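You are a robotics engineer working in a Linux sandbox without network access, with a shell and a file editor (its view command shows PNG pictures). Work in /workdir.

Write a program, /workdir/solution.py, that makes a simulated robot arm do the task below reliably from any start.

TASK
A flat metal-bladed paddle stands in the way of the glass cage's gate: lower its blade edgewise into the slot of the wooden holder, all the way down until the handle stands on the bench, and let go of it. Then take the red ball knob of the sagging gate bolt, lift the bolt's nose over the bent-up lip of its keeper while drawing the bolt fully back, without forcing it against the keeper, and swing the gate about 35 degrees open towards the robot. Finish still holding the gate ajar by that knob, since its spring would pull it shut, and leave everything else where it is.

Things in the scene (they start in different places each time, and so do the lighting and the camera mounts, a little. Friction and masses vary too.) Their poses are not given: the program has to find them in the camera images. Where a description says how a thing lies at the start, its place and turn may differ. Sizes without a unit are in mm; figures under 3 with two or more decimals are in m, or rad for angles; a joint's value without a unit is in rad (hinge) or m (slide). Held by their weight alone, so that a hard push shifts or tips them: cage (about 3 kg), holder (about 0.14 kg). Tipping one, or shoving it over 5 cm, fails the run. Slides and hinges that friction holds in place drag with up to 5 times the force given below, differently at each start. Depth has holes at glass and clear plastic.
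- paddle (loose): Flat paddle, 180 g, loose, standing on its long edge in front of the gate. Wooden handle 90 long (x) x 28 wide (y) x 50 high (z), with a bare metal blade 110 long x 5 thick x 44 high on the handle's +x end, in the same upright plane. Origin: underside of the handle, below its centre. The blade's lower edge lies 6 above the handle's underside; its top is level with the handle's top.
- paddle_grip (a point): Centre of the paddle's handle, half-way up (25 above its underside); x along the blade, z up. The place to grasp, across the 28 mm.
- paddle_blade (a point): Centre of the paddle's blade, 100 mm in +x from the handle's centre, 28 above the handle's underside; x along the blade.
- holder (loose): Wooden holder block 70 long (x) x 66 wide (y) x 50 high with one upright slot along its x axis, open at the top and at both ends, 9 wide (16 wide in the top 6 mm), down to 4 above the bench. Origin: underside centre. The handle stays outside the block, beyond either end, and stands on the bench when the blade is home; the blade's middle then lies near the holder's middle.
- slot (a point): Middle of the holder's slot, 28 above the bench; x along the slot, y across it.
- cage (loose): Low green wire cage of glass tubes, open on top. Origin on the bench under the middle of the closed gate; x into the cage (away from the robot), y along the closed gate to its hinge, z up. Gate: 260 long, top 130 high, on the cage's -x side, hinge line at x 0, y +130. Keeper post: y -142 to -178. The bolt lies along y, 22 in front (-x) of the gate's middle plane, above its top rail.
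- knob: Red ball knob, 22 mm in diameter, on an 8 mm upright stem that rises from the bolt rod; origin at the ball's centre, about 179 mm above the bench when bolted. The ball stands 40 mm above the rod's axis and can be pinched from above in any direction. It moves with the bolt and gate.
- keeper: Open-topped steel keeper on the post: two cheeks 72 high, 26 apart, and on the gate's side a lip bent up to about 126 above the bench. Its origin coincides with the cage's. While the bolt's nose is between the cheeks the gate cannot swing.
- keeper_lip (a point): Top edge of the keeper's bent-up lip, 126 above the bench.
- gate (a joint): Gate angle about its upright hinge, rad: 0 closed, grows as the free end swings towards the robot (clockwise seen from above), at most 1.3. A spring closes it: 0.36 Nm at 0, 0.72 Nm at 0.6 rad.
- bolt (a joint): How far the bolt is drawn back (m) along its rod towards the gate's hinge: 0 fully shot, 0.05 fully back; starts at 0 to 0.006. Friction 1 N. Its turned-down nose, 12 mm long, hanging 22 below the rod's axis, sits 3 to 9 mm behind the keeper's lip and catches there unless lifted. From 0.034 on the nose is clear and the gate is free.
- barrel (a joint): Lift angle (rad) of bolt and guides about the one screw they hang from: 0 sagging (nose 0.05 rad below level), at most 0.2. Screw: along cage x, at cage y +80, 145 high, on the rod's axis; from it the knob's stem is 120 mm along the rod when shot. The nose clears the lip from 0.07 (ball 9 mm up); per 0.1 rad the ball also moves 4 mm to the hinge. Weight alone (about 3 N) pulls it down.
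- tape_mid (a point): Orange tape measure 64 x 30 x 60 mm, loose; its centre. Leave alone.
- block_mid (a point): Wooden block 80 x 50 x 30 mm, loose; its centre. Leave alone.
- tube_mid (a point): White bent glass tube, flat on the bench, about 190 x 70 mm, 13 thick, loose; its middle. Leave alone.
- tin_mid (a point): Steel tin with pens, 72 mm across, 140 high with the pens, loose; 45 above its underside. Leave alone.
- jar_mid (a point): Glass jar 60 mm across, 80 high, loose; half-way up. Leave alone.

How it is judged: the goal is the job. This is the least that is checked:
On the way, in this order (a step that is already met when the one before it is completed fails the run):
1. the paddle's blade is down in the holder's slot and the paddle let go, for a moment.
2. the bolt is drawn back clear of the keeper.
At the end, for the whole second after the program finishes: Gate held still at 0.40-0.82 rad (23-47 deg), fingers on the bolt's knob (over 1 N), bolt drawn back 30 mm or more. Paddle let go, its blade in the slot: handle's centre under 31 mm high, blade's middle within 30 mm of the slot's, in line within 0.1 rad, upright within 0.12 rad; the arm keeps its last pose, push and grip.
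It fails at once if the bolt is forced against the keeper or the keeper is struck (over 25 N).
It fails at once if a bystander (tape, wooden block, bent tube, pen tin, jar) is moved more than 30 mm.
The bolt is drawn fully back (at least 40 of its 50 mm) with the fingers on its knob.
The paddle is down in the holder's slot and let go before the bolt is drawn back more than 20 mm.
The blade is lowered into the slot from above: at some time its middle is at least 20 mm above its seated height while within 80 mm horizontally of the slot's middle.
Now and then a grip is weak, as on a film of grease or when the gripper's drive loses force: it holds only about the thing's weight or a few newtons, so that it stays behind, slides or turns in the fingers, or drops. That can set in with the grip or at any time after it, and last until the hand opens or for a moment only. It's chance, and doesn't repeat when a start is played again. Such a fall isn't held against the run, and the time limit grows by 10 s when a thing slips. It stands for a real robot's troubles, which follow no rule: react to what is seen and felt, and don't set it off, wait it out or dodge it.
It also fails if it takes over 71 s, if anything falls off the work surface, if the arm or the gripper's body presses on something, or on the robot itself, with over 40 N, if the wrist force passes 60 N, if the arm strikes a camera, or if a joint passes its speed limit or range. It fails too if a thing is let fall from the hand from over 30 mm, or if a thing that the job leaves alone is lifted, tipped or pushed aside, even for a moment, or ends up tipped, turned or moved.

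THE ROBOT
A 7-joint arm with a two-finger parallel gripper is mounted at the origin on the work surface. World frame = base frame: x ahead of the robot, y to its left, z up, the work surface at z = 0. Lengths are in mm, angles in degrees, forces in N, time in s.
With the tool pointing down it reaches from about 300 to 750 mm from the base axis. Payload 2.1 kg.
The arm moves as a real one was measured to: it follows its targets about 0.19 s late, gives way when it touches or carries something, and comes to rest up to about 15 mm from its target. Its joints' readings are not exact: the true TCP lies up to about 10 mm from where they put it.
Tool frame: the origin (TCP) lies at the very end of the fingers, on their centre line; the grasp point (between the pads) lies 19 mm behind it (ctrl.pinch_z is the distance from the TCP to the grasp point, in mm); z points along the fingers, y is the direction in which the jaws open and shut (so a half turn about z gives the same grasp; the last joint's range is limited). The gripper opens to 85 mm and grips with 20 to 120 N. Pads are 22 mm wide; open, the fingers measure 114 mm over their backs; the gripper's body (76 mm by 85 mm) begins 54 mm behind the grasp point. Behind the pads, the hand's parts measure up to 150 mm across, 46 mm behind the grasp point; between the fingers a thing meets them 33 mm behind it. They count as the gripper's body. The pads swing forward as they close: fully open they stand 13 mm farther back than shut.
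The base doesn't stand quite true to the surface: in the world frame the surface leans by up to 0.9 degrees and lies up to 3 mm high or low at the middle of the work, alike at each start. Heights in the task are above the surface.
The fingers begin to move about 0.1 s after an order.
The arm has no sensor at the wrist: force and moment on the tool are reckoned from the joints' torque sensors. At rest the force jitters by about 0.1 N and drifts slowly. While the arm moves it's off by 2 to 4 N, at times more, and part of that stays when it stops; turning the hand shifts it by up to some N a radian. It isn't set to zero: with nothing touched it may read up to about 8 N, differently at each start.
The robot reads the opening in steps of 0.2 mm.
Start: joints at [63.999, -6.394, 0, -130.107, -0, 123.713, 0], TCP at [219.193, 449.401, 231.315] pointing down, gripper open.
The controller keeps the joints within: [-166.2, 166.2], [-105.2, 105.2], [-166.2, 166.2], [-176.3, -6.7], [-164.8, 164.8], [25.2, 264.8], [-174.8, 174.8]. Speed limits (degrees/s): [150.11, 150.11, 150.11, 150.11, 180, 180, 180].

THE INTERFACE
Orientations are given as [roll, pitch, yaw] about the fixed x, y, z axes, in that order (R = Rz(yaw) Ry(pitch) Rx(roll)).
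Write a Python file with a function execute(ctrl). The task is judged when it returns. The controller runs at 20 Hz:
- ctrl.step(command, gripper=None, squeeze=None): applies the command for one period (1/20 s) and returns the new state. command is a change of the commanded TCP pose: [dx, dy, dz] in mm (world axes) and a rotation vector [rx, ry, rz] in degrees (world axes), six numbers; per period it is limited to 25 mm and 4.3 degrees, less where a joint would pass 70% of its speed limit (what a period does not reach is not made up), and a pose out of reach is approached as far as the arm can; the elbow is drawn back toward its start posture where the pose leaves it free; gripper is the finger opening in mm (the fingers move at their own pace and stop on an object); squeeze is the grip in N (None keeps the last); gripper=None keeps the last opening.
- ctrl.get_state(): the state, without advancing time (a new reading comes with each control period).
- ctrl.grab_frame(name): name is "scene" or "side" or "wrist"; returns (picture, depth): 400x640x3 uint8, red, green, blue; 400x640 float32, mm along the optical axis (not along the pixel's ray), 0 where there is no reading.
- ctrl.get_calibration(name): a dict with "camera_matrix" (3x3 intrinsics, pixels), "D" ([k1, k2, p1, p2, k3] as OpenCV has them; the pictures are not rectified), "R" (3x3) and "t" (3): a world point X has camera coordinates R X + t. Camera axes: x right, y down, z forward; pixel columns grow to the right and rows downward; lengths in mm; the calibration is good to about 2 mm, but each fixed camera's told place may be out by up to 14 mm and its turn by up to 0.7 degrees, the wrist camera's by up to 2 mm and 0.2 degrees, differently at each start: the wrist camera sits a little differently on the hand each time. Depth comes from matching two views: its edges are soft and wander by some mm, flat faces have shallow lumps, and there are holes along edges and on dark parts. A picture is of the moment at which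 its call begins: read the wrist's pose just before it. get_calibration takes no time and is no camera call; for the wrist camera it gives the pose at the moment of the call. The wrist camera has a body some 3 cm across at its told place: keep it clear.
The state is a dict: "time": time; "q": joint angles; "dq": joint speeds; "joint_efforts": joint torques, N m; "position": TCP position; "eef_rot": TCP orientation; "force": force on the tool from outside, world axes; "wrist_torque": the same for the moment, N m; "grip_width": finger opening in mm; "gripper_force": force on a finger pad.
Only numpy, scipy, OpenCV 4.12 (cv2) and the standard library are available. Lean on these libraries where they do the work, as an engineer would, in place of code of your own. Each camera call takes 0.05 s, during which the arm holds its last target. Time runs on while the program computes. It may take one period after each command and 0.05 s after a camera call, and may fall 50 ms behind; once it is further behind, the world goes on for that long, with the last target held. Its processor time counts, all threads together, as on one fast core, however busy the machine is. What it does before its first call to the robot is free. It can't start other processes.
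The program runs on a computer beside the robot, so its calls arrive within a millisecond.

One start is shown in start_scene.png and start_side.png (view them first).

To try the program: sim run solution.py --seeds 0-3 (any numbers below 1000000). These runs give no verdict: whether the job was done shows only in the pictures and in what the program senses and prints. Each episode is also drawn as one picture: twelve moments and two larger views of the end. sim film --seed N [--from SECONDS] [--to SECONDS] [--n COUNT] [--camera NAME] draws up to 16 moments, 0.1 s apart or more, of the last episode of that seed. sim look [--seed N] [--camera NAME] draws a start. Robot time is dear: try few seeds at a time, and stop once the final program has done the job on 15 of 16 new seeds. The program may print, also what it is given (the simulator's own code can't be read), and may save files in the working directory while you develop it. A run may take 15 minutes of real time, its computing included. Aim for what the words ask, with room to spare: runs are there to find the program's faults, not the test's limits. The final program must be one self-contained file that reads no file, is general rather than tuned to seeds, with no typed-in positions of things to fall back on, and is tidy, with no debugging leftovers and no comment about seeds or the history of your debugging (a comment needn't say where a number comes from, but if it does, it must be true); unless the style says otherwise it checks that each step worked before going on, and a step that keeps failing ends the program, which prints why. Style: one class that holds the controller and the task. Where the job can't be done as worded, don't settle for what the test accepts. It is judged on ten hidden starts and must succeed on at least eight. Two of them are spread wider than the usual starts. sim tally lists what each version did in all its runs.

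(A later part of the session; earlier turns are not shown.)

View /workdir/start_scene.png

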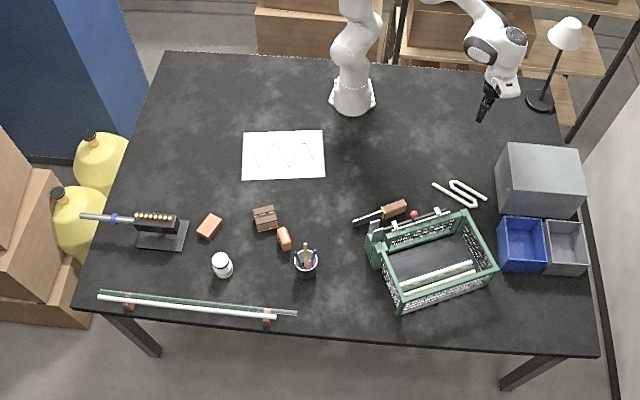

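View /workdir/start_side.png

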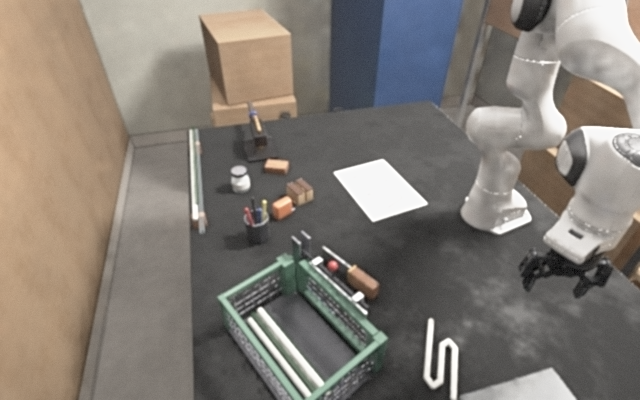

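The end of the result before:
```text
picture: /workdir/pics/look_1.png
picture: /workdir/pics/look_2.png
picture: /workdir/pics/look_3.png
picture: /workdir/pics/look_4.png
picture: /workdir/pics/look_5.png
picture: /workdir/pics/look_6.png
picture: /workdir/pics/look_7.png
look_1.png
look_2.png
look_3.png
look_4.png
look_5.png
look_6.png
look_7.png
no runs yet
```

```bash
cd /workdir; python3 -c "
import cv2,numpy as np
im=[cv2.imread(f'pics/look_{i}.png') for i in range(1,7)]
print(im[0].shape)
cv2.imwrite('m.png',np.vstack([np.hstack(im[i:i+2]) for i in (0,2,4)]))"
```

View /workdir/m.png

View /workdir/pics/look_7.png

```text
(400, 640, 3)
```

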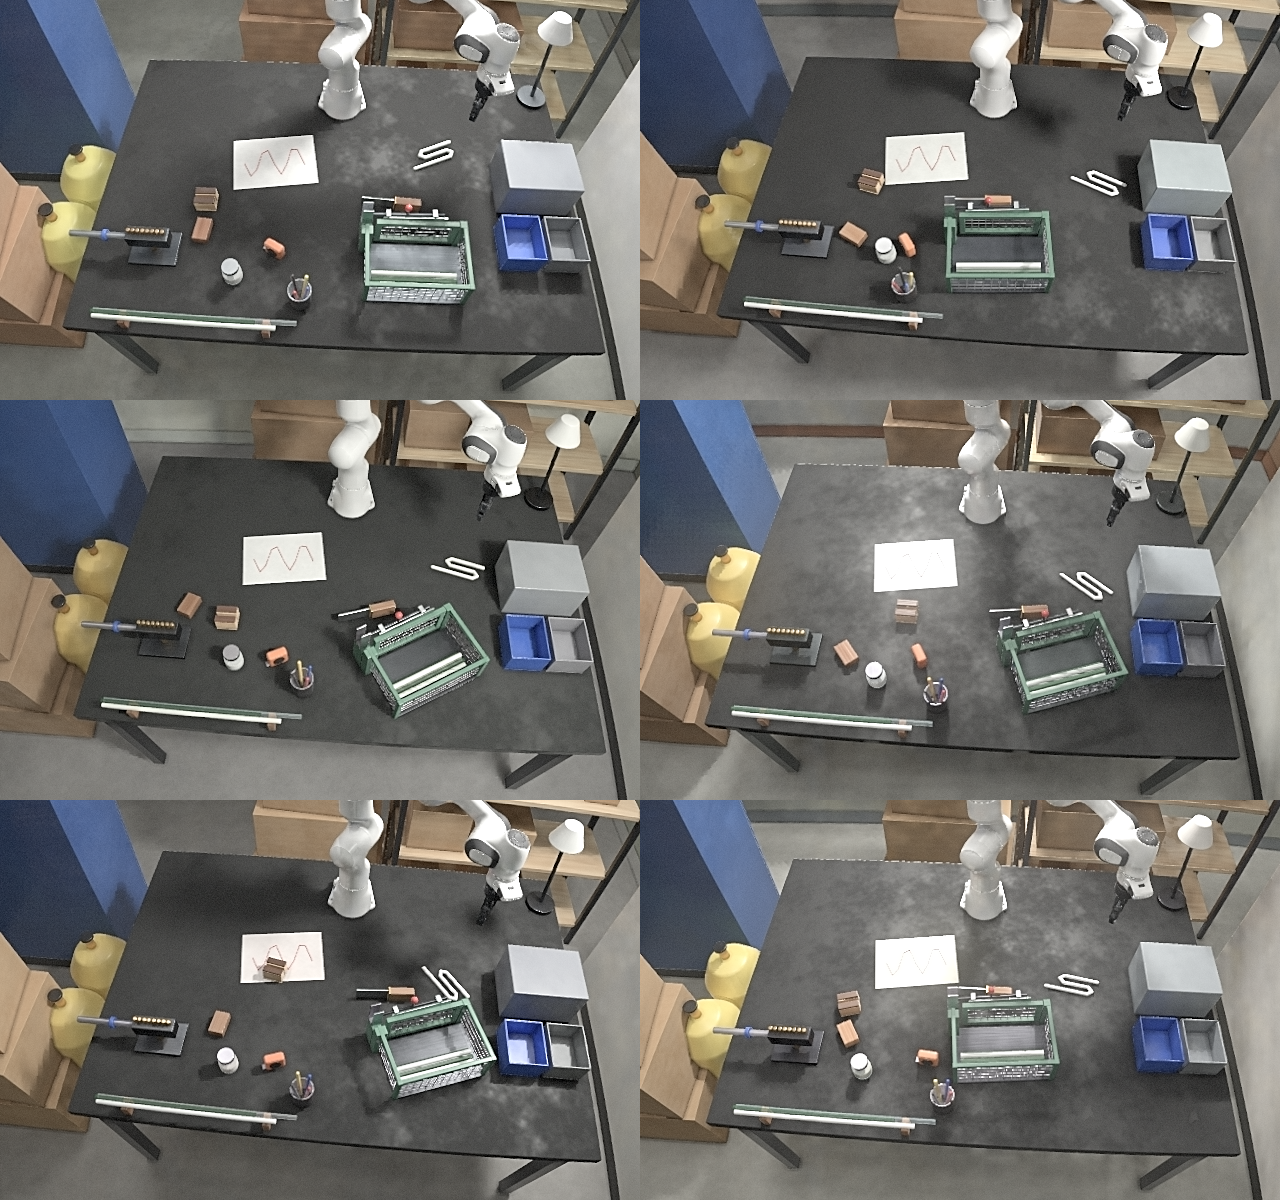

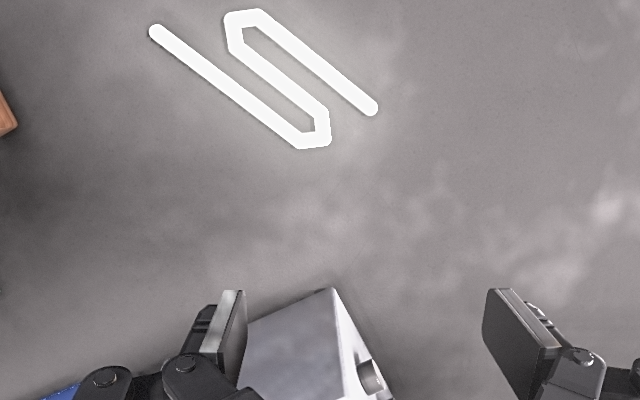

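```bash
cd /workdir; mkdir -p d; cat > p0.py <<'E'
import numpy as np, pickle, time
def execute(ctrl):
    np.set_printoptions(precision=3,suppress=True)
    out={}
    s=ctrl.get_state(); print(s, ctrl.pinch_z, [a for a in dir(ctrl) if not a.startswith('_')])
    for n in ("scene","side","wrist"):
        c=ctrl.get_calibration(n); print(n,c)
        out[n]=(c,*ctrl.grab_frame(n),s)
    pickle.dump(out,open('/workdir/d/p0_%d.pkl'%(time.time()*1000),'wb'))
E
time sim run p0.py --seeds 1; ls d
```

```text
seed 1: ran (1.45 s)
  peaks (forces smoothed over 0.04 s; joint_speed as a share of its limit): {'wrist_N': 0.04, 'joint_speed': 0.0}
  printed:
    {'time': 0.0, 'q': array([  63.998,   -6.383,    0.   , -130.153,    0.001,  123.706,
             -0.001]), 'dq': array([-0.097, -0.029,  0.121,  0.075,  0.071,  0.082,  0.04 ]), 'joint_efforts': array([  0.802, -27.153,   0.753,  23.887,   0.656,   2.818,  -0.076]), 'position': array([219.026, 449.045, 230.842]), 'eef_rot': array([-180.   ,    0.064,   63.999]), 'force': array([-0.303, -2.486, -0.555]), 'wrist_torque': array([-0.096,  0.027, -0.118]), 'gripper_force': 0.0, 'grip_width': 85.33699999999999} 18.700000000000003 ['Unreachable', 'get_calibration', 'get_state', 'grab_frame', 'pinch_z', 'step']
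    scene {'camera_matrix': array([[496.055,   0.   , 321.767],
           [  0.   , 496.055, 200.348],
           [  0.   ,   0.   ,   1.   ]]), 'D': array([-0.134,  0.   ,  0.   ,  0.   ,  0.   ]), 'R': array([[-0.052,  0.999,  0.009],
           [ 0.854,  0.049, -0.518],
           [-0.518, -0.019, -0.855]]), 't': array([  76.22 , -385.419, 1949.864])}
    side {'camera_matrix': array([[386.263,   0.   , 324.172],
           [  0.   , 386.263, 199.803],
           [  0.   ,   0.   ,   1.   ]]), 'D': array([0.005, 0.   , 0.   , 0.   , 0.   ]), 'R': array([[-0.956,  0.294, -0.026],
           [ 0.208,  0.61 , -0.765],
           [-0.209, -0.736, -0.644]]), 't': array([ 521.407,   25.677, 1291.487])}
    wrist {'camera_matrix': array([[419.364,   0.   , 314.499],
           [  0.   , 419.364, 209.07 ],
           [  0.   ,   0.   ,   1.   ]]), 'D': array([-0.105,  0.   ,  0.   ,  0.   ,  0.   ]), 'R': array([[-0.899,  0.438,  0.001],
           [ 0.417,  0.855,  0.309],
           [ 0.135,  0.278, -0.951]]), 't': array([  19.492, -514.867,  225.66 ])}
1 run
p0_1799188646604.pkl

real	0m3.494s
user	0m0.021s
sys	0m0.008s
```

```bash
cd /workdir; sed -i 's/print(s, ctrl.pinch_z.*$/pass/; s/; print(n,c)//' p0.py; rm d/*; sim run p0.py --seeds 0-11 | tail -3; cat > u.py <<'E'
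import numpy as np, cv2, pickle, glob
np.set_printoptions(precision=2,suppress=True,linewidth=150)
def cloud(c,dep):
    v,u=np.mgrid[:400,:640]
    p=cv2.undistortPoints(np.stack([u,v],-1).reshape(-1,1,2).astype(np.float32),c['camera_matrix'],c['D']).reshape(400,640,2)
    X=np.dstack([p*dep[...,None],dep])
    return (X-c['t'])@c['R']
def zimg(P,dep,lo=-10,hi=200):
    z=cv2.applyColorMap(np.clip((P[...,2]-lo)/(hi-lo)*255,0,255).astype(np.uint8),cv2.COLORMAP_TURBO); z[dep==0]=0
    return z
E
python3 -c "
from u import *
f=sorted(glob.glob('d/p0*'))
o=pickle.load(open(f[1],'rb'))
rows=[]
for n in ('scene','side'):
    c,im,dep,s=o[n];P=cloud(c,dep)
    sl=(slice(130,330),slice(160,500)) if n=='scene' else (slice(140,340),slice(160,500))
    rows.append(np.hstack([im[...,::-1][sl],zimg(P,dep)[sl]]))
cv2.imwrite('m.png',cv2.resize(np.vstack(rows),None,fx=2.5,fy=2.5,interpolation=cv2.INTER_CUBIC))"
```

View /workdir/m.png

```text
seed 11: ran (1.45 s)
  peaks (forces smoothed over 0.04 s; joint_speed as a share of its limit): {'wrist_N': 0.04, 'joint_speed': 0.0}
12 run
```

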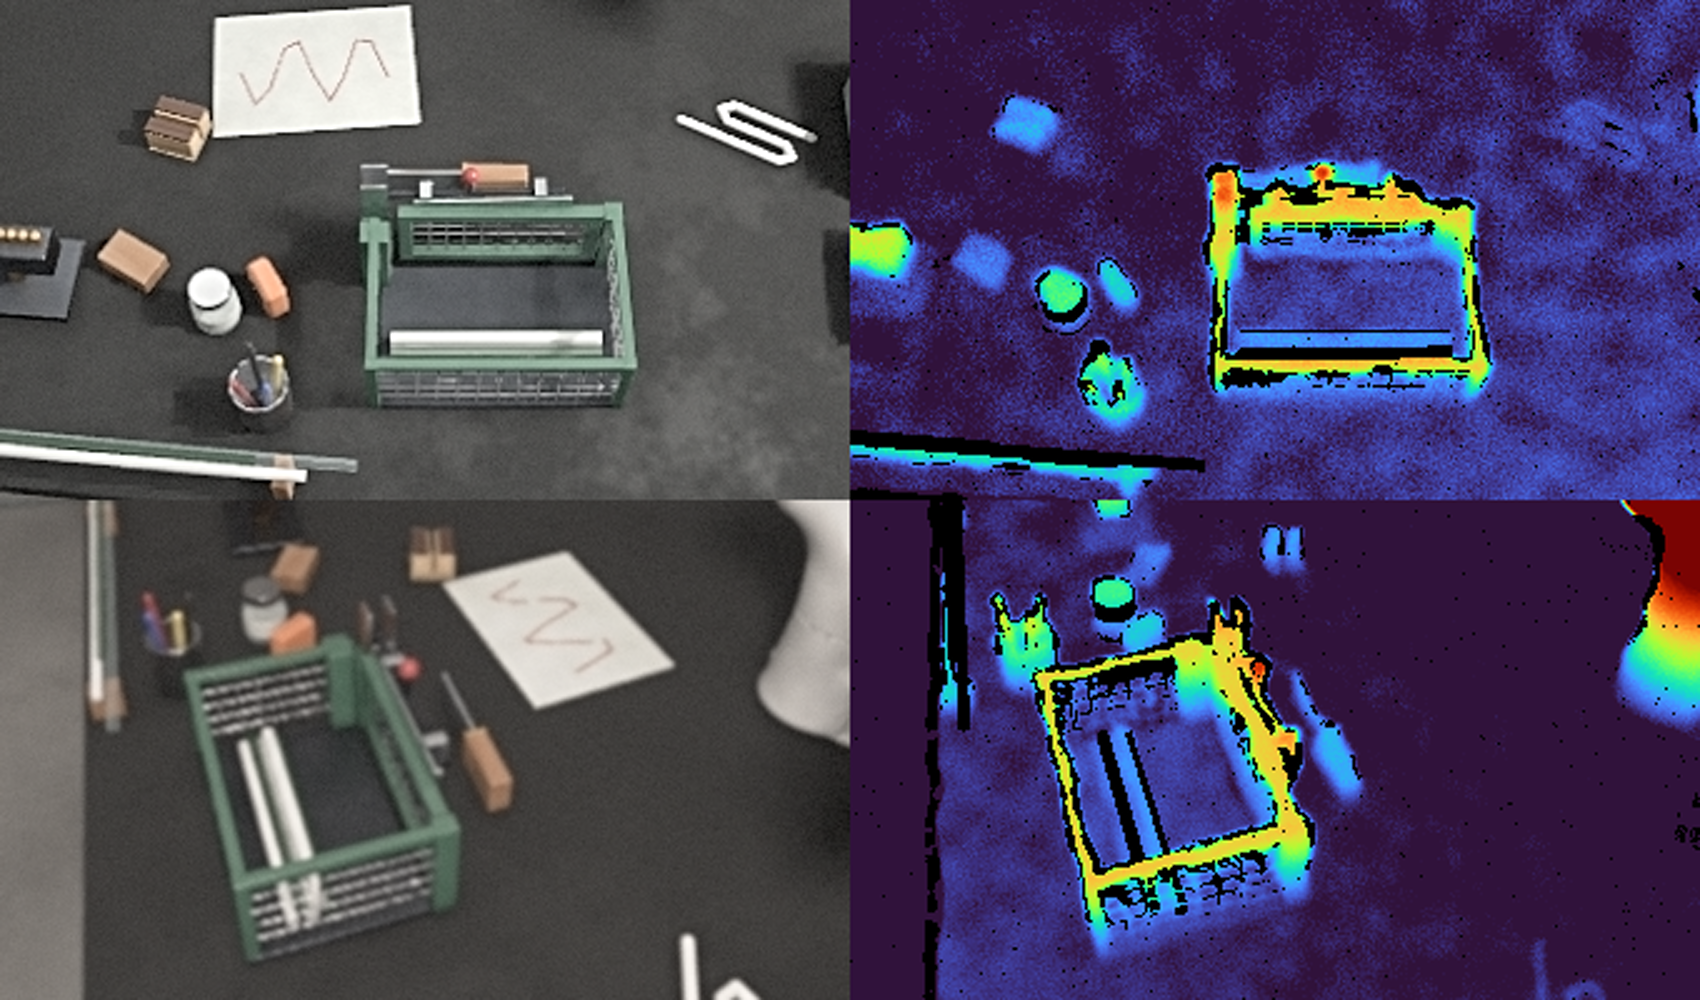

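```bash
cd /workdir; cat >> u.py <<'E'
def proj(c,X):
    X=np.asarray(X,float); Y=X@c['R'].T+c['t']; p=Y[...,:2]/Y[...,2:]
    p=p*(1+c['D'][0]*(p**2).sum(-1,keepdims=True)); K=c['camera_matrix']
    return p*K[0,0]+K[:2,2]
def tile(ims,n):
    ims=list(ims)
    while len(ims)%n: ims.append(ims[0]*0)
    return np.vstack([np.hstack(ims[i:i+n]) for i in range(0,len(ims),n)])
E
python3 -c "
from u import *
ims=[]
for f in sorted(glob.glob('d/p0*')):
    o=pickle.load(open(f,'rb'))
    c,im,dep,s=o['scene']
    x,y=np.mgrid[150:900:2,-600:520:2]
    uv=proj(c,np.dstack([x,y,x*0+50])).astype(np.float32)
    t=cv2.remap(im[...,::-1],uv,None,cv2.INTER_CUBIC)
    for a in range(200,900,100):
      for b in range(-600,520,100): cv2.circle(t,((b+600)//2,(a-150)//2),2 if (a==500 and b==0) else 1,(0,255,255),-1)
    ims.append(t)
cv2.imwrite('m.png',tile(ims,3))"
```

View /workdir/m.png

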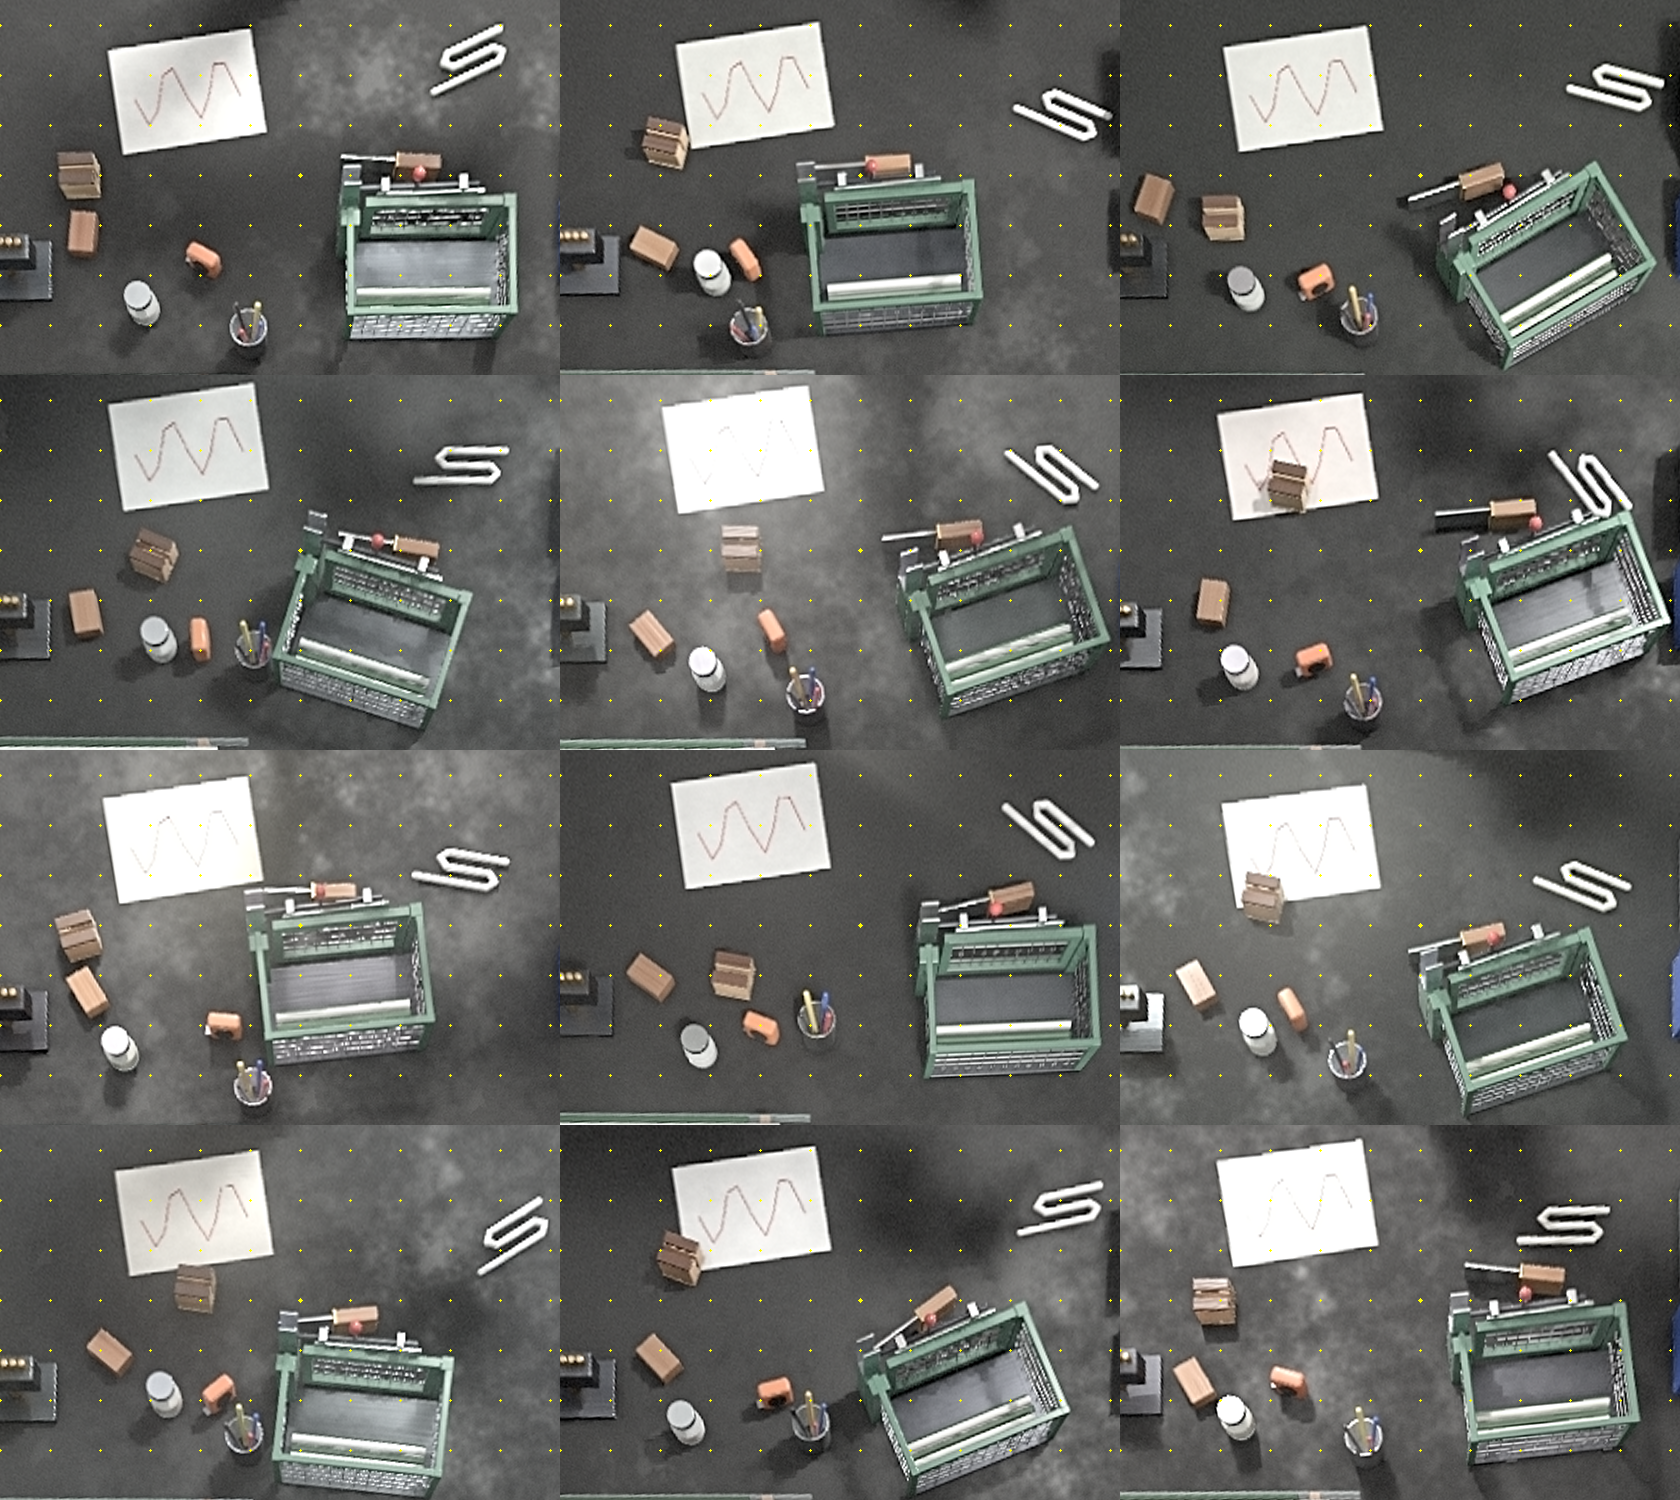

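```bash
cd /workdir; cat > p1.py <<'E'
import numpy as np, pickle, time
from scipy.spatial.transform import Rotation as Rot
def execute(ctrl):
    np.set_printoptions(precision=2,suppress=True)
    out=[];log=[]
    s=ctrl.get_state(); P=s['position'].copy(); R=Rot.from_euler('xyz',s['eef_rot'],degrees=True)
    def go(p,yaw,T,wait=20):
        nonlocal P,R
        R1=Rot.from_euler('xyz',[180,0,yaw],degrees=True); dr=(R1*R.inv()).as_rotvec(degrees=True); dp=np.array(p)-P
        u=np.linspace(0,1,int(T*20)+1); w=np.r_[np.diff(u*u*(3-2*u)),np.zeros(wait)]
        for k in w:
            s=ctrl.step(np.r_[dp*k,dr*k]); P=P+dp*k; log.append((P,s))
        R=R1
        print(p,yaw,s['position']-P,s['eef_rot'],s['force'],s['q'])
    def shot():
        c=ctrl.get_calibration('wrist'); s=ctrl.get_state(); out.append((c,*ctrl.grab_frame('wrist'),s))
    go([480,170,330],90,2);shot()
    go([480,170,230],90,1);shot()
    go([540,230,230],90,1);shot()
    go([540,230,230],0,2);shot()
    go([500,-450,230],90,3);shot()
    go([500,-430,130],90,1);shot()
    go([500,-400,90],90,1);shot()
    for i in range(1,5): go([500+i,-400,90],90,.2,10)
    for i in range(3,-3,-1): go([500+i,-400,90],90,.2,10)
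    pickle.dump((out,log),open('/workdir/d/p1.pkl','wb'))
E
sim run p1.py --seeds 1; python3 -c "
from u import *
out,log=pickle.load(open('d/p1.pkl','rb'))
ims=[]
for c,im,dep,s in out: ims+=[im[...,::-1],zimg(cloud(c,dep),dep,-10,200 if len(ims)<8 else 70)]
cv2.imwrite('m.png',tile(ims[:8],2));cv2.imwrite('m2.png',tile(ims[8:],2))
for P,s in log[:100:2]: print(s['time'],P,s['position']-P,s['force'])"
```

View /workdir/m.png

View /workdir/m2.png

```text
seed 1: ran (26.65 s)
  peaks (forces smoothed over 0.04 s; joint_speed as a share of its limit): {'wrist_N': 0.9, 'joint_speed': 0.46}
  printed:
    [480, 170, 330] 90 [-0.87 -2.77 -3.93] [179.06   0.41  89.3 ] [-0.76  0.42 -1.25] [  35.94  -10.33  -15.3  -119.83   -3.68  110.55  -67.17]
    [480, 170, 230] 90 [-0.99 -3.42 -1.04] [-179.53    1.22   89.37] [-0.25 -0.92 -0.55] [  27.71   -4.47   -7.98 -128.03   -1.9   122.72  -68.57]
    [540, 230, 230] 90 [-0.73 -4.16 -3.17] [179.15   0.39  90.97] [ 2.05 -0.36 -0.43] [  26.03    7.45   -3.16 -113.94   -0.32  122.01  -67.9 ]
    [540, 230, 230] 0 [-0.5  -4.91 -3.17] [179.54  -0.86   0.96] [-3.23 -1.75  0.19] [  26.72    7.45   -3.92 -113.94   -0.28  122.     22.02]
    [500, -450, 230] 90 [ 0.34  4.29 -3.89] [179.25  -0.26  89.35] [ 0.93 -0.03 -0.56] [ -32.41   22.89  -11.26  -92.42    5.58  115.2  -134.5 ]
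    [500, -430, 130] 90 [-0.14  3.29 -3.07] [-179.76   -1.16   90.51] [-0.8  -1.23 -0.32] [ -36.56   27.43   -4.72  -99.94    3.58  126.28 -133.43]
    [500, -400, 90] 90 [-0.56  2.82 -0.35] [-179.77   -1.16   90.46] [ 1.08 -1.64  0.38] [ -36.98   27.47   -1.91 -105.94    2.22  132.47 -130.65]
    [501, -400, 90] 90 [-0.92  3.63 -0.38] [-179.73   -1.11   90.47] [ 1.44 -2.72 -0.4 ] [ -37.03   27.48   -1.73 -105.94    2.01  132.48 -130.41]
    [502, -400, 90] 90 [-1.49  4.12 -0.4 ] [-179.73   -1.11   90.48] [ 1.12 -3.3  -0.89] [ -37.21   27.48   -1.46 -105.94    1.85  132.49 -130.26]
    [503, -400, 90] 90 [-2.14  4.58 -0.4 ] [-179.72   -1.11   90.47] [ 0.81 -2.61 -1.64] [ -37.34   27.47   -1.27 -105.94    1.73  132.49 -130.12]
    [504, -400, 90] 90 [-2.71  5.09 -0.41] [-179.73   -1.1    90.48] [ 0.71 -3.25 -1.19] [ -37.41   27.47   -1.13 -105.94    1.64  132.49 -130.01]
    [503, -400, 90] 90 [-2.2   4.53 -0.41] [-179.72   -1.1    90.45] [ 1.32 -1.4   0.18] [ -37.55   27.47   -1.05 -105.94    1.58  132.49 -130.01]
    [502, -400, 90] 90 [-1.6   4.06 -0.45] [-179.72   -1.11   90.42] [ 1.18 -1.3   0.43] [ -37.66   27.47   -0.98 -105.94    1.54  132.49 -130.01]
    [501, -400, 90] 90 [-0.96  3.58 -0.46] [-179.71   -1.1    90.4 ] [1.31 0.35 1.05] [ -37.76   27.48   -0.93 -105.94    1.5   132.49 -130.01]
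    [500, -400, 90] 90 [-0.34  3.08 -0.43] [-179.71   -1.09   90.36] [ 1.99  0.57 -0.3 ] [ -37.85   27.47   -0.9  -105.94    1.47  132.49 -130.01]
    [499, -400, 90] 90 [ 0.17  2.68 -0.61] [-179.7    -1.09   90.32] [ 1.15  0.66 -0.56] [ -37.92   27.48   -0.87 -105.97    1.44  132.51 -130.01]
    [498, -400, 90] 90 [ 0.48  2.43 -1.18] [-179.69   -1.09   90.28] [ 2.28  0.35 -0.25] [ -38.     27.47   -0.85 -106.06    1.42  132.6  -130.01]
seed 1 drawn, picture: /workdir/pics/film_14_1.png
1 run
0.05 [219.51 448.53 231.02] [-0.45  0.51 -0.15] [-0.28 -2.5  -0.47]
0.15 [223.21 444.57 232.43] [-4.18  4.5  -1.55] [-0.34 -2.54 -0.54]
0.25 [230.24 437.06 235.1 ] [-10.57  11.67  -4.25] [-1.61 -1.86 -1.03]
0.35 [240.21 426.4  238.89] [-17.02  20.58  -8.04] [ 0.25 -0.44 -1.04]
0.45 [252.72 413.02 243.64] [-21.52  29.25 -12.23] [-0.36 -0.07  0.22]
0.55 [267.38 397.34 249.21] [-24.44  35.77 -15.68] [-0.79 -0.72 -1.28]
0.65 [283.8  379.78 255.45] [-26.06  40.19 -17.58] [-0.01  0.44 -0.93]
0.75 [301.6  360.75 262.22] [-27.07  42.93 -18.24] [-0.45 -0.04 -2.4 ]
0.85 [320.37 340.68 269.35] [-27.89  44.51 -18.1 ] [-0.26 -1.17 -0.36]
0.95 [339.73 319.98 276.71] [-28.62  45.06 -17.75] [-0.4   0.16 -0.6 ]
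1.05 [359.29 299.07 284.14] [-29.49  44.54 -17.84] [ 0.22 -1.31 -1.24]
1.15 [378.65 278.37 291.49] [-30.71  42.59 -18.91] [ 0.29 -0.57 -2.59]
1.25 [397.43 258.29 298.63] [-31.73  40.12 -19.72] [ 0.33 -1.42  0.25]
1.35 [415.22 239.26 305.39] [-31.68  37.57 -19.54] [-0.21 -0.8  -1.35]
1.45 [431.65 221.7  311.63] [-30.8   34.73 -18.35] [ 0.91 -0.2  -1.14]
1.55 [446.31 206.02 317.2 ] [-29.89  31.07 -15.95] [ 0.65  0.17 -1.23]
1.65 [458.82 192.65 321.95] [-28.12  26.7  -12.98] [ 0.67 -1.36 -1.22]
1.75 [468.79 181.99 325.74] [-24.87  21.55 -10.29] [ 0.23 -1.38 -1.35]
1.85 [475.82 174.47 328.41] [-20.18  15.61  -8.15] [ 1.09 -0.53 -0.87]
1.95 [479.52 170.51 329.82] [-14.24   9.16  -6.21] [ 0.92 -0.59 -0.69]
2.05 [480. 170. 330.] [-7.63  2.52 -4.47] [ 1.47 -1.16 -1.42]
2.15 [480. 170. 330.] [-3.26 -1.4  -3.8 ] [ 0.1  -0.24 -1.4 ]
2.25 [480. 170. 330.] [-1.49 -2.59 -4.02] [ 1.52  0.52 -0.53]
2.35 [480. 170. 330.] [-1.12 -2.1  -4.25] [ 0.92  0.31 -1.38]
2.45 [480. 170. 330.] [-1.22 -1.44 -4.37] [ 0.54  0.9  -1.01]
2.55 [480. 170. 330.] [-1.21 -1.44 -4.3 ] [-0.13  0.42 -1.1 ]
2.65 [480. 170. 330.] [-1.12 -1.85 -4.18] [ 0.07  0.36 -0.91]
2.75 [480. 170. 330.] [-0.97 -2.39 -4.04] [ 0.27  0.34 -1.95]
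2.85 [480. 170. 330.] [-0.9  -2.66 -3.97] [-0.03  0.61 -1.34]
2.95 [480. 170. 330.] [-0.86 -2.79 -3.92] [-0.62  0.52 -1.45]
3.1 [480.   170.   329.28] [-0.88 -2.8  -3.23] [-0.8   0.69 -1.  ]
3.2 [480.   170.   323.93] [-0.9  -2.85  1.98] [-0.21  0.54 -0.62]
3.3 [480.   170.   314.38] [-0.9  -2.92 10.7 ] [-0.5  -0.79 -0.13]
3.4 [480.   170.   301.83] [-1.12 -3.16 20.14] [ 0.34 -1.08  1.54]
3.5 [480.   170.   287.48] [-1.46 -3.31 27.27] [ 2.41  0.16 -1.56]
3.6 [480.   170.   272.52] [-1.04 -3.15 30.41] [ 1.84 -1.6   0.22]
3.7 [480.   170.   258.18] [-0.73 -3.07 29.78] [ 1.15 -0.35 -1.3 ]
3.8 [480.   170.   245.62] [-0.7  -3.05 26.41] [ 1.27  0.92 -0.84]
3.9 [480.   170.   236.07] [-0.85 -3.13 20.85] [ 0.84 -0.77  0.36]
4.0 [480.   170.   230.72] [-1.13 -3.31 13.39] [ 1.16  0.28 -1.59]
4.1 [480. 170. 230.] [-1.44 -3.46  4.7 ] [ 1.48 -0.12 -1.75]
4.2 [480. 170. 230.] [-1.58 -3.66 -0.37] [ 0.92 -1.85 -0.71]
4.3 [480. 170. 230.] [-1.48 -3.61 -1.46] [ 0.17 -0.39 -0.07]
4.4 [480. 170. 230.] [-1.15 -3.54 -1.34] [-0.42 -0.29 -0.92]
4.5 [480. 170. 230.] [-1.05 -3.51 -1.24] [-0.12 -1.05 -0.97]
4.6 [480. 170. 230.] [-0.99 -3.51 -1.19] [-0.33 -0.89 -1.3 ]
4.7 [480. 170. 230.] [-1.01 -3.5  -1.2 ] [-0.7  -0.9  -1.17]
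4.8 [480. 170. 230.] [-1.01 -3.47 -1.16] [-0.22 -0.48 -0.97]
4.9 [480. 170. 230.] [-1.02 -3.47 -1.12] [-0.34 -0.8  -0.52]
5.0 [480. 170. 230.] [-0.98 -3.48 -1.07] [-0.38 -1.2  -0.73]
```

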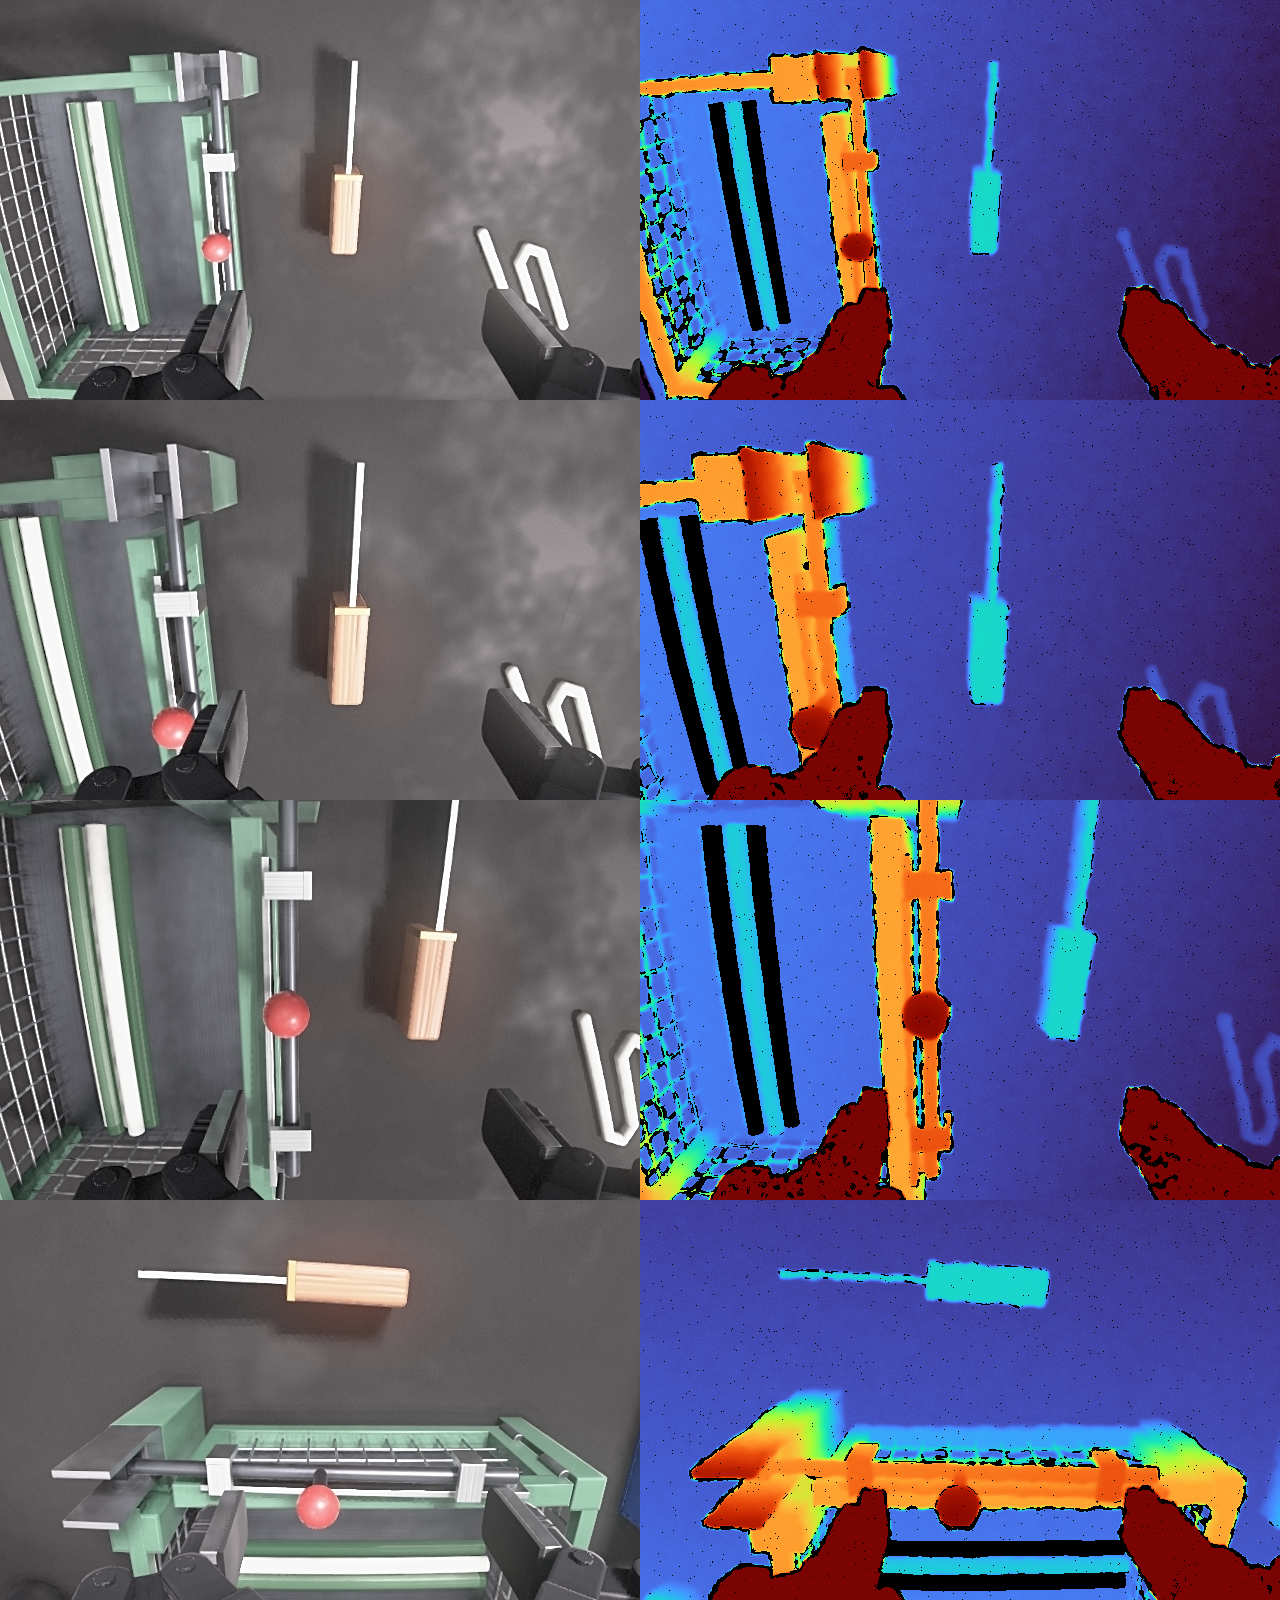

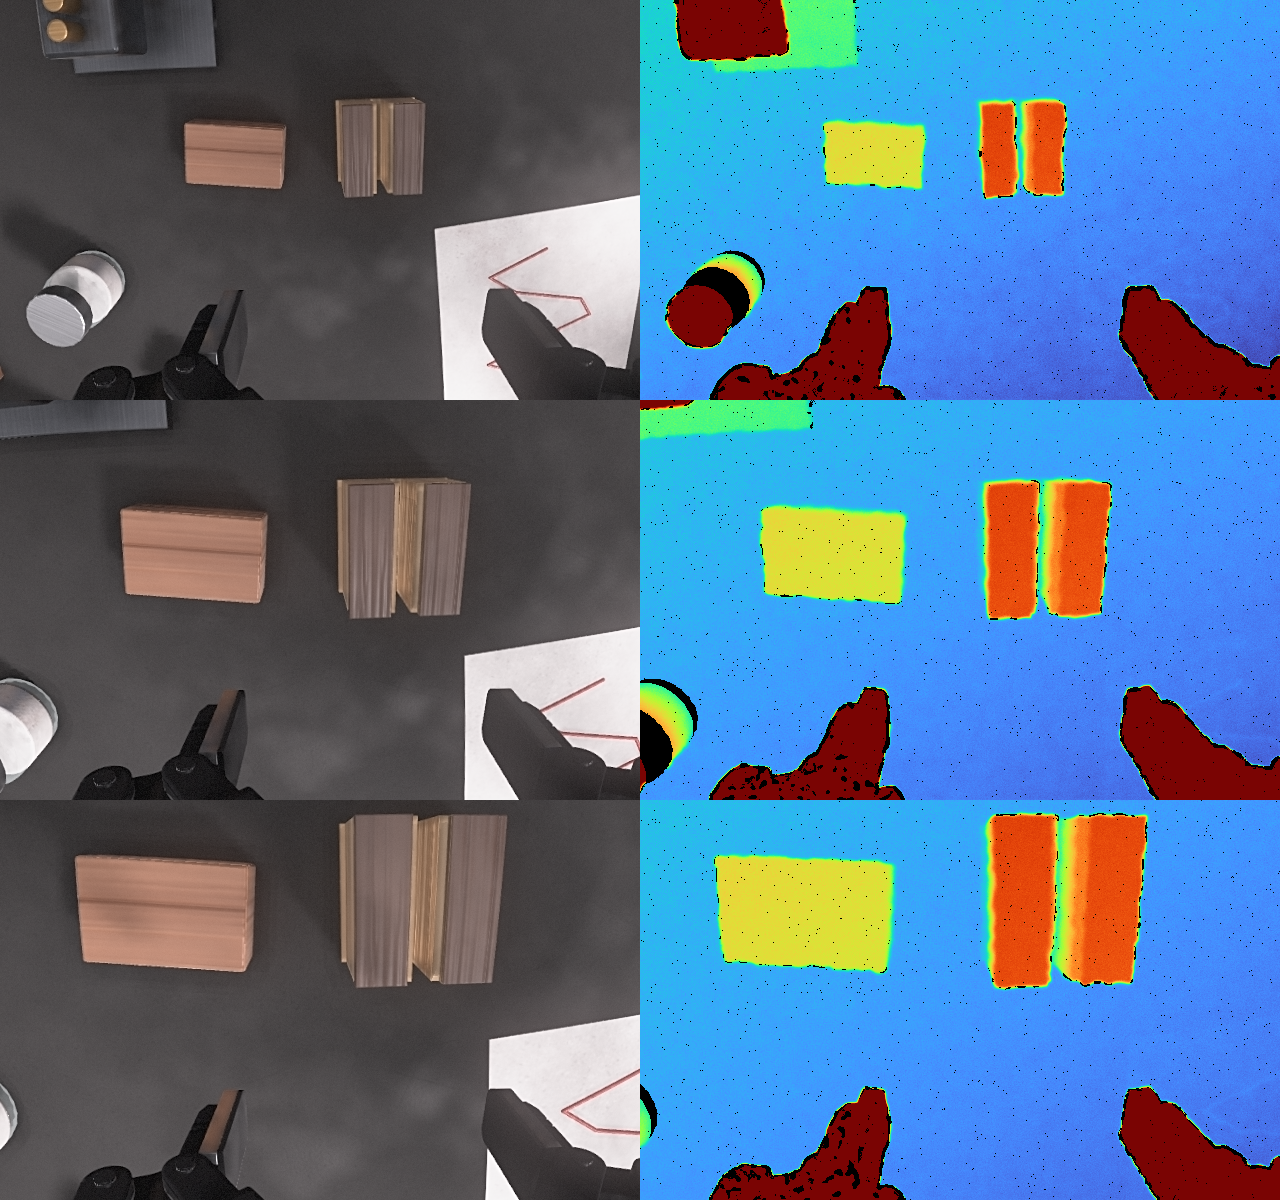

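```bash
cd /workdir; cat >> u.py <<'E'
from scipy.spatial.transform import Rotation as Rot
def plane(P,dep):
    Q=P[::4,::4][dep[::4,::4]>0]; m=abs(Q[:,2])<25
    for th in (10,5,3,2):
        a=np.linalg.lstsq(np.c_[Q[m,:2],np.ones(m.sum())],Q[m,2],rcond=None)[0]; r=Q[:,2]-Q[:,:2]@a[:2]-a[2]; m=abs(r)<th
    return a,r[m].std()
E
python3 -c "
from u import *
out,log=pickle.load(open('d/p1.pkl','rb'))
ims=[]
for c,im,dep,s in out:
    P=cloud(c,dep); a,sd=plane(P,dep); C=-c['R'].T@c['t']
    Rt=Rot.from_euler('xyz',s['eef_rot'],degrees=True).as_matrix()
    n=np.r_[-a[:2],1]
    print('slope deg',np.degrees(a[:2]),'tool frame n',np.degrees(Rt.T@n)[:2],'z under cam',a@[*C[:2],1],sd,'cam in tool',Rt.T@(C-s['position']))
    h=P[...,2]-P[...,:2]@a[:2]-a[2]
    ims.append(zimg(np.dstack([h,h,h]),dep,-4,4))
    f=im.astype(int); red=(f[...,0]>1.7*f[...,1])&(h>150)&(dep>0)&(f[...,0]>80)
    if red.sum()>50: print('  knob',np.median(P[red],0),np.median(h[red]),red.sum(), np.median(dep[red]))
    m=((abs(h-50)<4)&(dep>0)).astype(np.uint8); n_,l,st,_=cv2.connectedComponentsWithStats(cv2.morphologyEx(cv2.morphologyEx(m,cv2.MORPH_CLOSE,np.ones((3,3))),cv2.MORPH_OPEN,np.ones((15,15))))
    for i in range(1,n_):
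        k=(l==i)&(m>0)
        print('  top',np.round(np.hstack(cv2.minAreaRect(P[k][:,:2].astype(np.float32))),1),np.median(h[k]),np.median(P[k][:,2]))
    T=(P-s['position'])@Rt
    for sg in (-1,1):
        k=(dep>0)&(dep<200)&(T[...,1]*sg>30)&(T[...,2]>-40)&(T[...,2]<-18)&(abs(T[...,0])<7)&(abs(T[...,1])<55)
        print('  pad',np.median(T[k],0),k.sum())
cv2.imwrite('m.png',tile(ims,2))
"
```

View /workdir/m.png

```text
slope deg [ 1.93 -0.35] tool frame n [-0.08 -0.99] z under cam 6.350300453005685 0.8644942776133363 cam in tool [ -79.87   19.49 -142.77]
  knob [573.39 200.22 192.93] 184.59231757595447 286 299.31543
  top [471.4 225.5  84.7  25.3  88.5] 49.44165706077272 54.157298545002526
  pad [ -0.17 -41.71 -30.54] 1267
  pad [ -2.62  43.77 -31.48] 684
slope deg [ 1.95 -0.29] tool frame n [-0.95 -2.41] z under cam 6.074485713371093 0.8056275267148634 cam in tool [ -79.88   19.48 -142.74]
  knob [571.05 202.27 192.3 ] 184.29252883699297 834 205.56453
  top [469.7 226.5  86.5  26.   89.2] 49.370785807360036 53.761518661038245
  pad [ -0.51 -41.54 -31.16] 1309
  pad [ -3.33  43.72 -30.82] 732
slope deg [ 2.96 -0.57] tool frame n [ 0.23 -2.1 ] z under cam 10.687855026129775 1.1165396001452024 cam in tool [ -79.83   19.48 -142.73]
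  knob [572.31 205.8  193.97] 183.07928924353212 1395 186.39536
  top [470.8 226.9  85.1  26.4  88.4] 48.13993021664002 53.550979278689965
  pad [ -1.03 -41.68 -29.7 ] 1065
  pad [ -2.92  43.77 -31.36] 705
slope deg [ 1.97 -0.39] tool frame n [-1.1   0.03] z under cam 3.4719388159441706 0.7674203896928192 cam in tool [ -79.84   19.48 -142.76]
  knob [567.91 205.41 191.9 ] 184.66971922156546 787 202.69156
  top [469.1 227.1  86.6  25.3  87.6] 49.686403176277146 53.39018528935877
  pad [ -0.22 -41.72 -30.67] 1317
  pad [ -3.31  43.66 -31.82] 690
slope deg [ 0.74 -1.34] tool frame n [ 1.59 -0.01] z under cam 8.631007358766572 0.7826966821890419 cam in tool [ -79.81   19.52 -142.77]
  top [ 488.3 -468.2   22.4   69.4    1.9] 49.81587836684713 56.75732104769167
  top [ 451.4 -469.3   23.    68.4    0.5] 49.39707044313847 55.89101646500238
  pad [ -0.41 -41.74 -30.68] 1310
  pad [ -3.24  43.7  -32.51] 765
slope deg [ 0.83 -1.27] tool frame n [ 2.44 -1.06] z under cam 7.996130500177081 0.6966118578616127 cam in tool [ -79.84   19.5  -142.77]
  top [ 489.8 -465.6   23.8   69.9    2.6] 49.753095861250266 56.39148206478821
  top [ 452.  -466.6   24.4   69.7    1.8] 49.590005322888665 55.67861939288141
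  pad [ -0.46 -41.56 -30.66] 1286
  pad [ -3.78  43.75 -31.16] 693
slope deg [ 0.91 -1.23] tool frame n [ 2.39 -1.13] z under cam 7.605216132477064 0.6659655021025759 cam in tool [ -79.87   19.45 -142.77]
  top [ 490.7 -464.    24.    69.2    2.6] 49.72065692261873 56.56783236386216
  top [ 452.9 -465.6   24.2   67.9    2.7] 49.54103376789873 55.80815520310833
  pad [ -0.61 -41.6  -30.82] 1302
  pad [ -2.76  43.63 -31.2 ] 660
```

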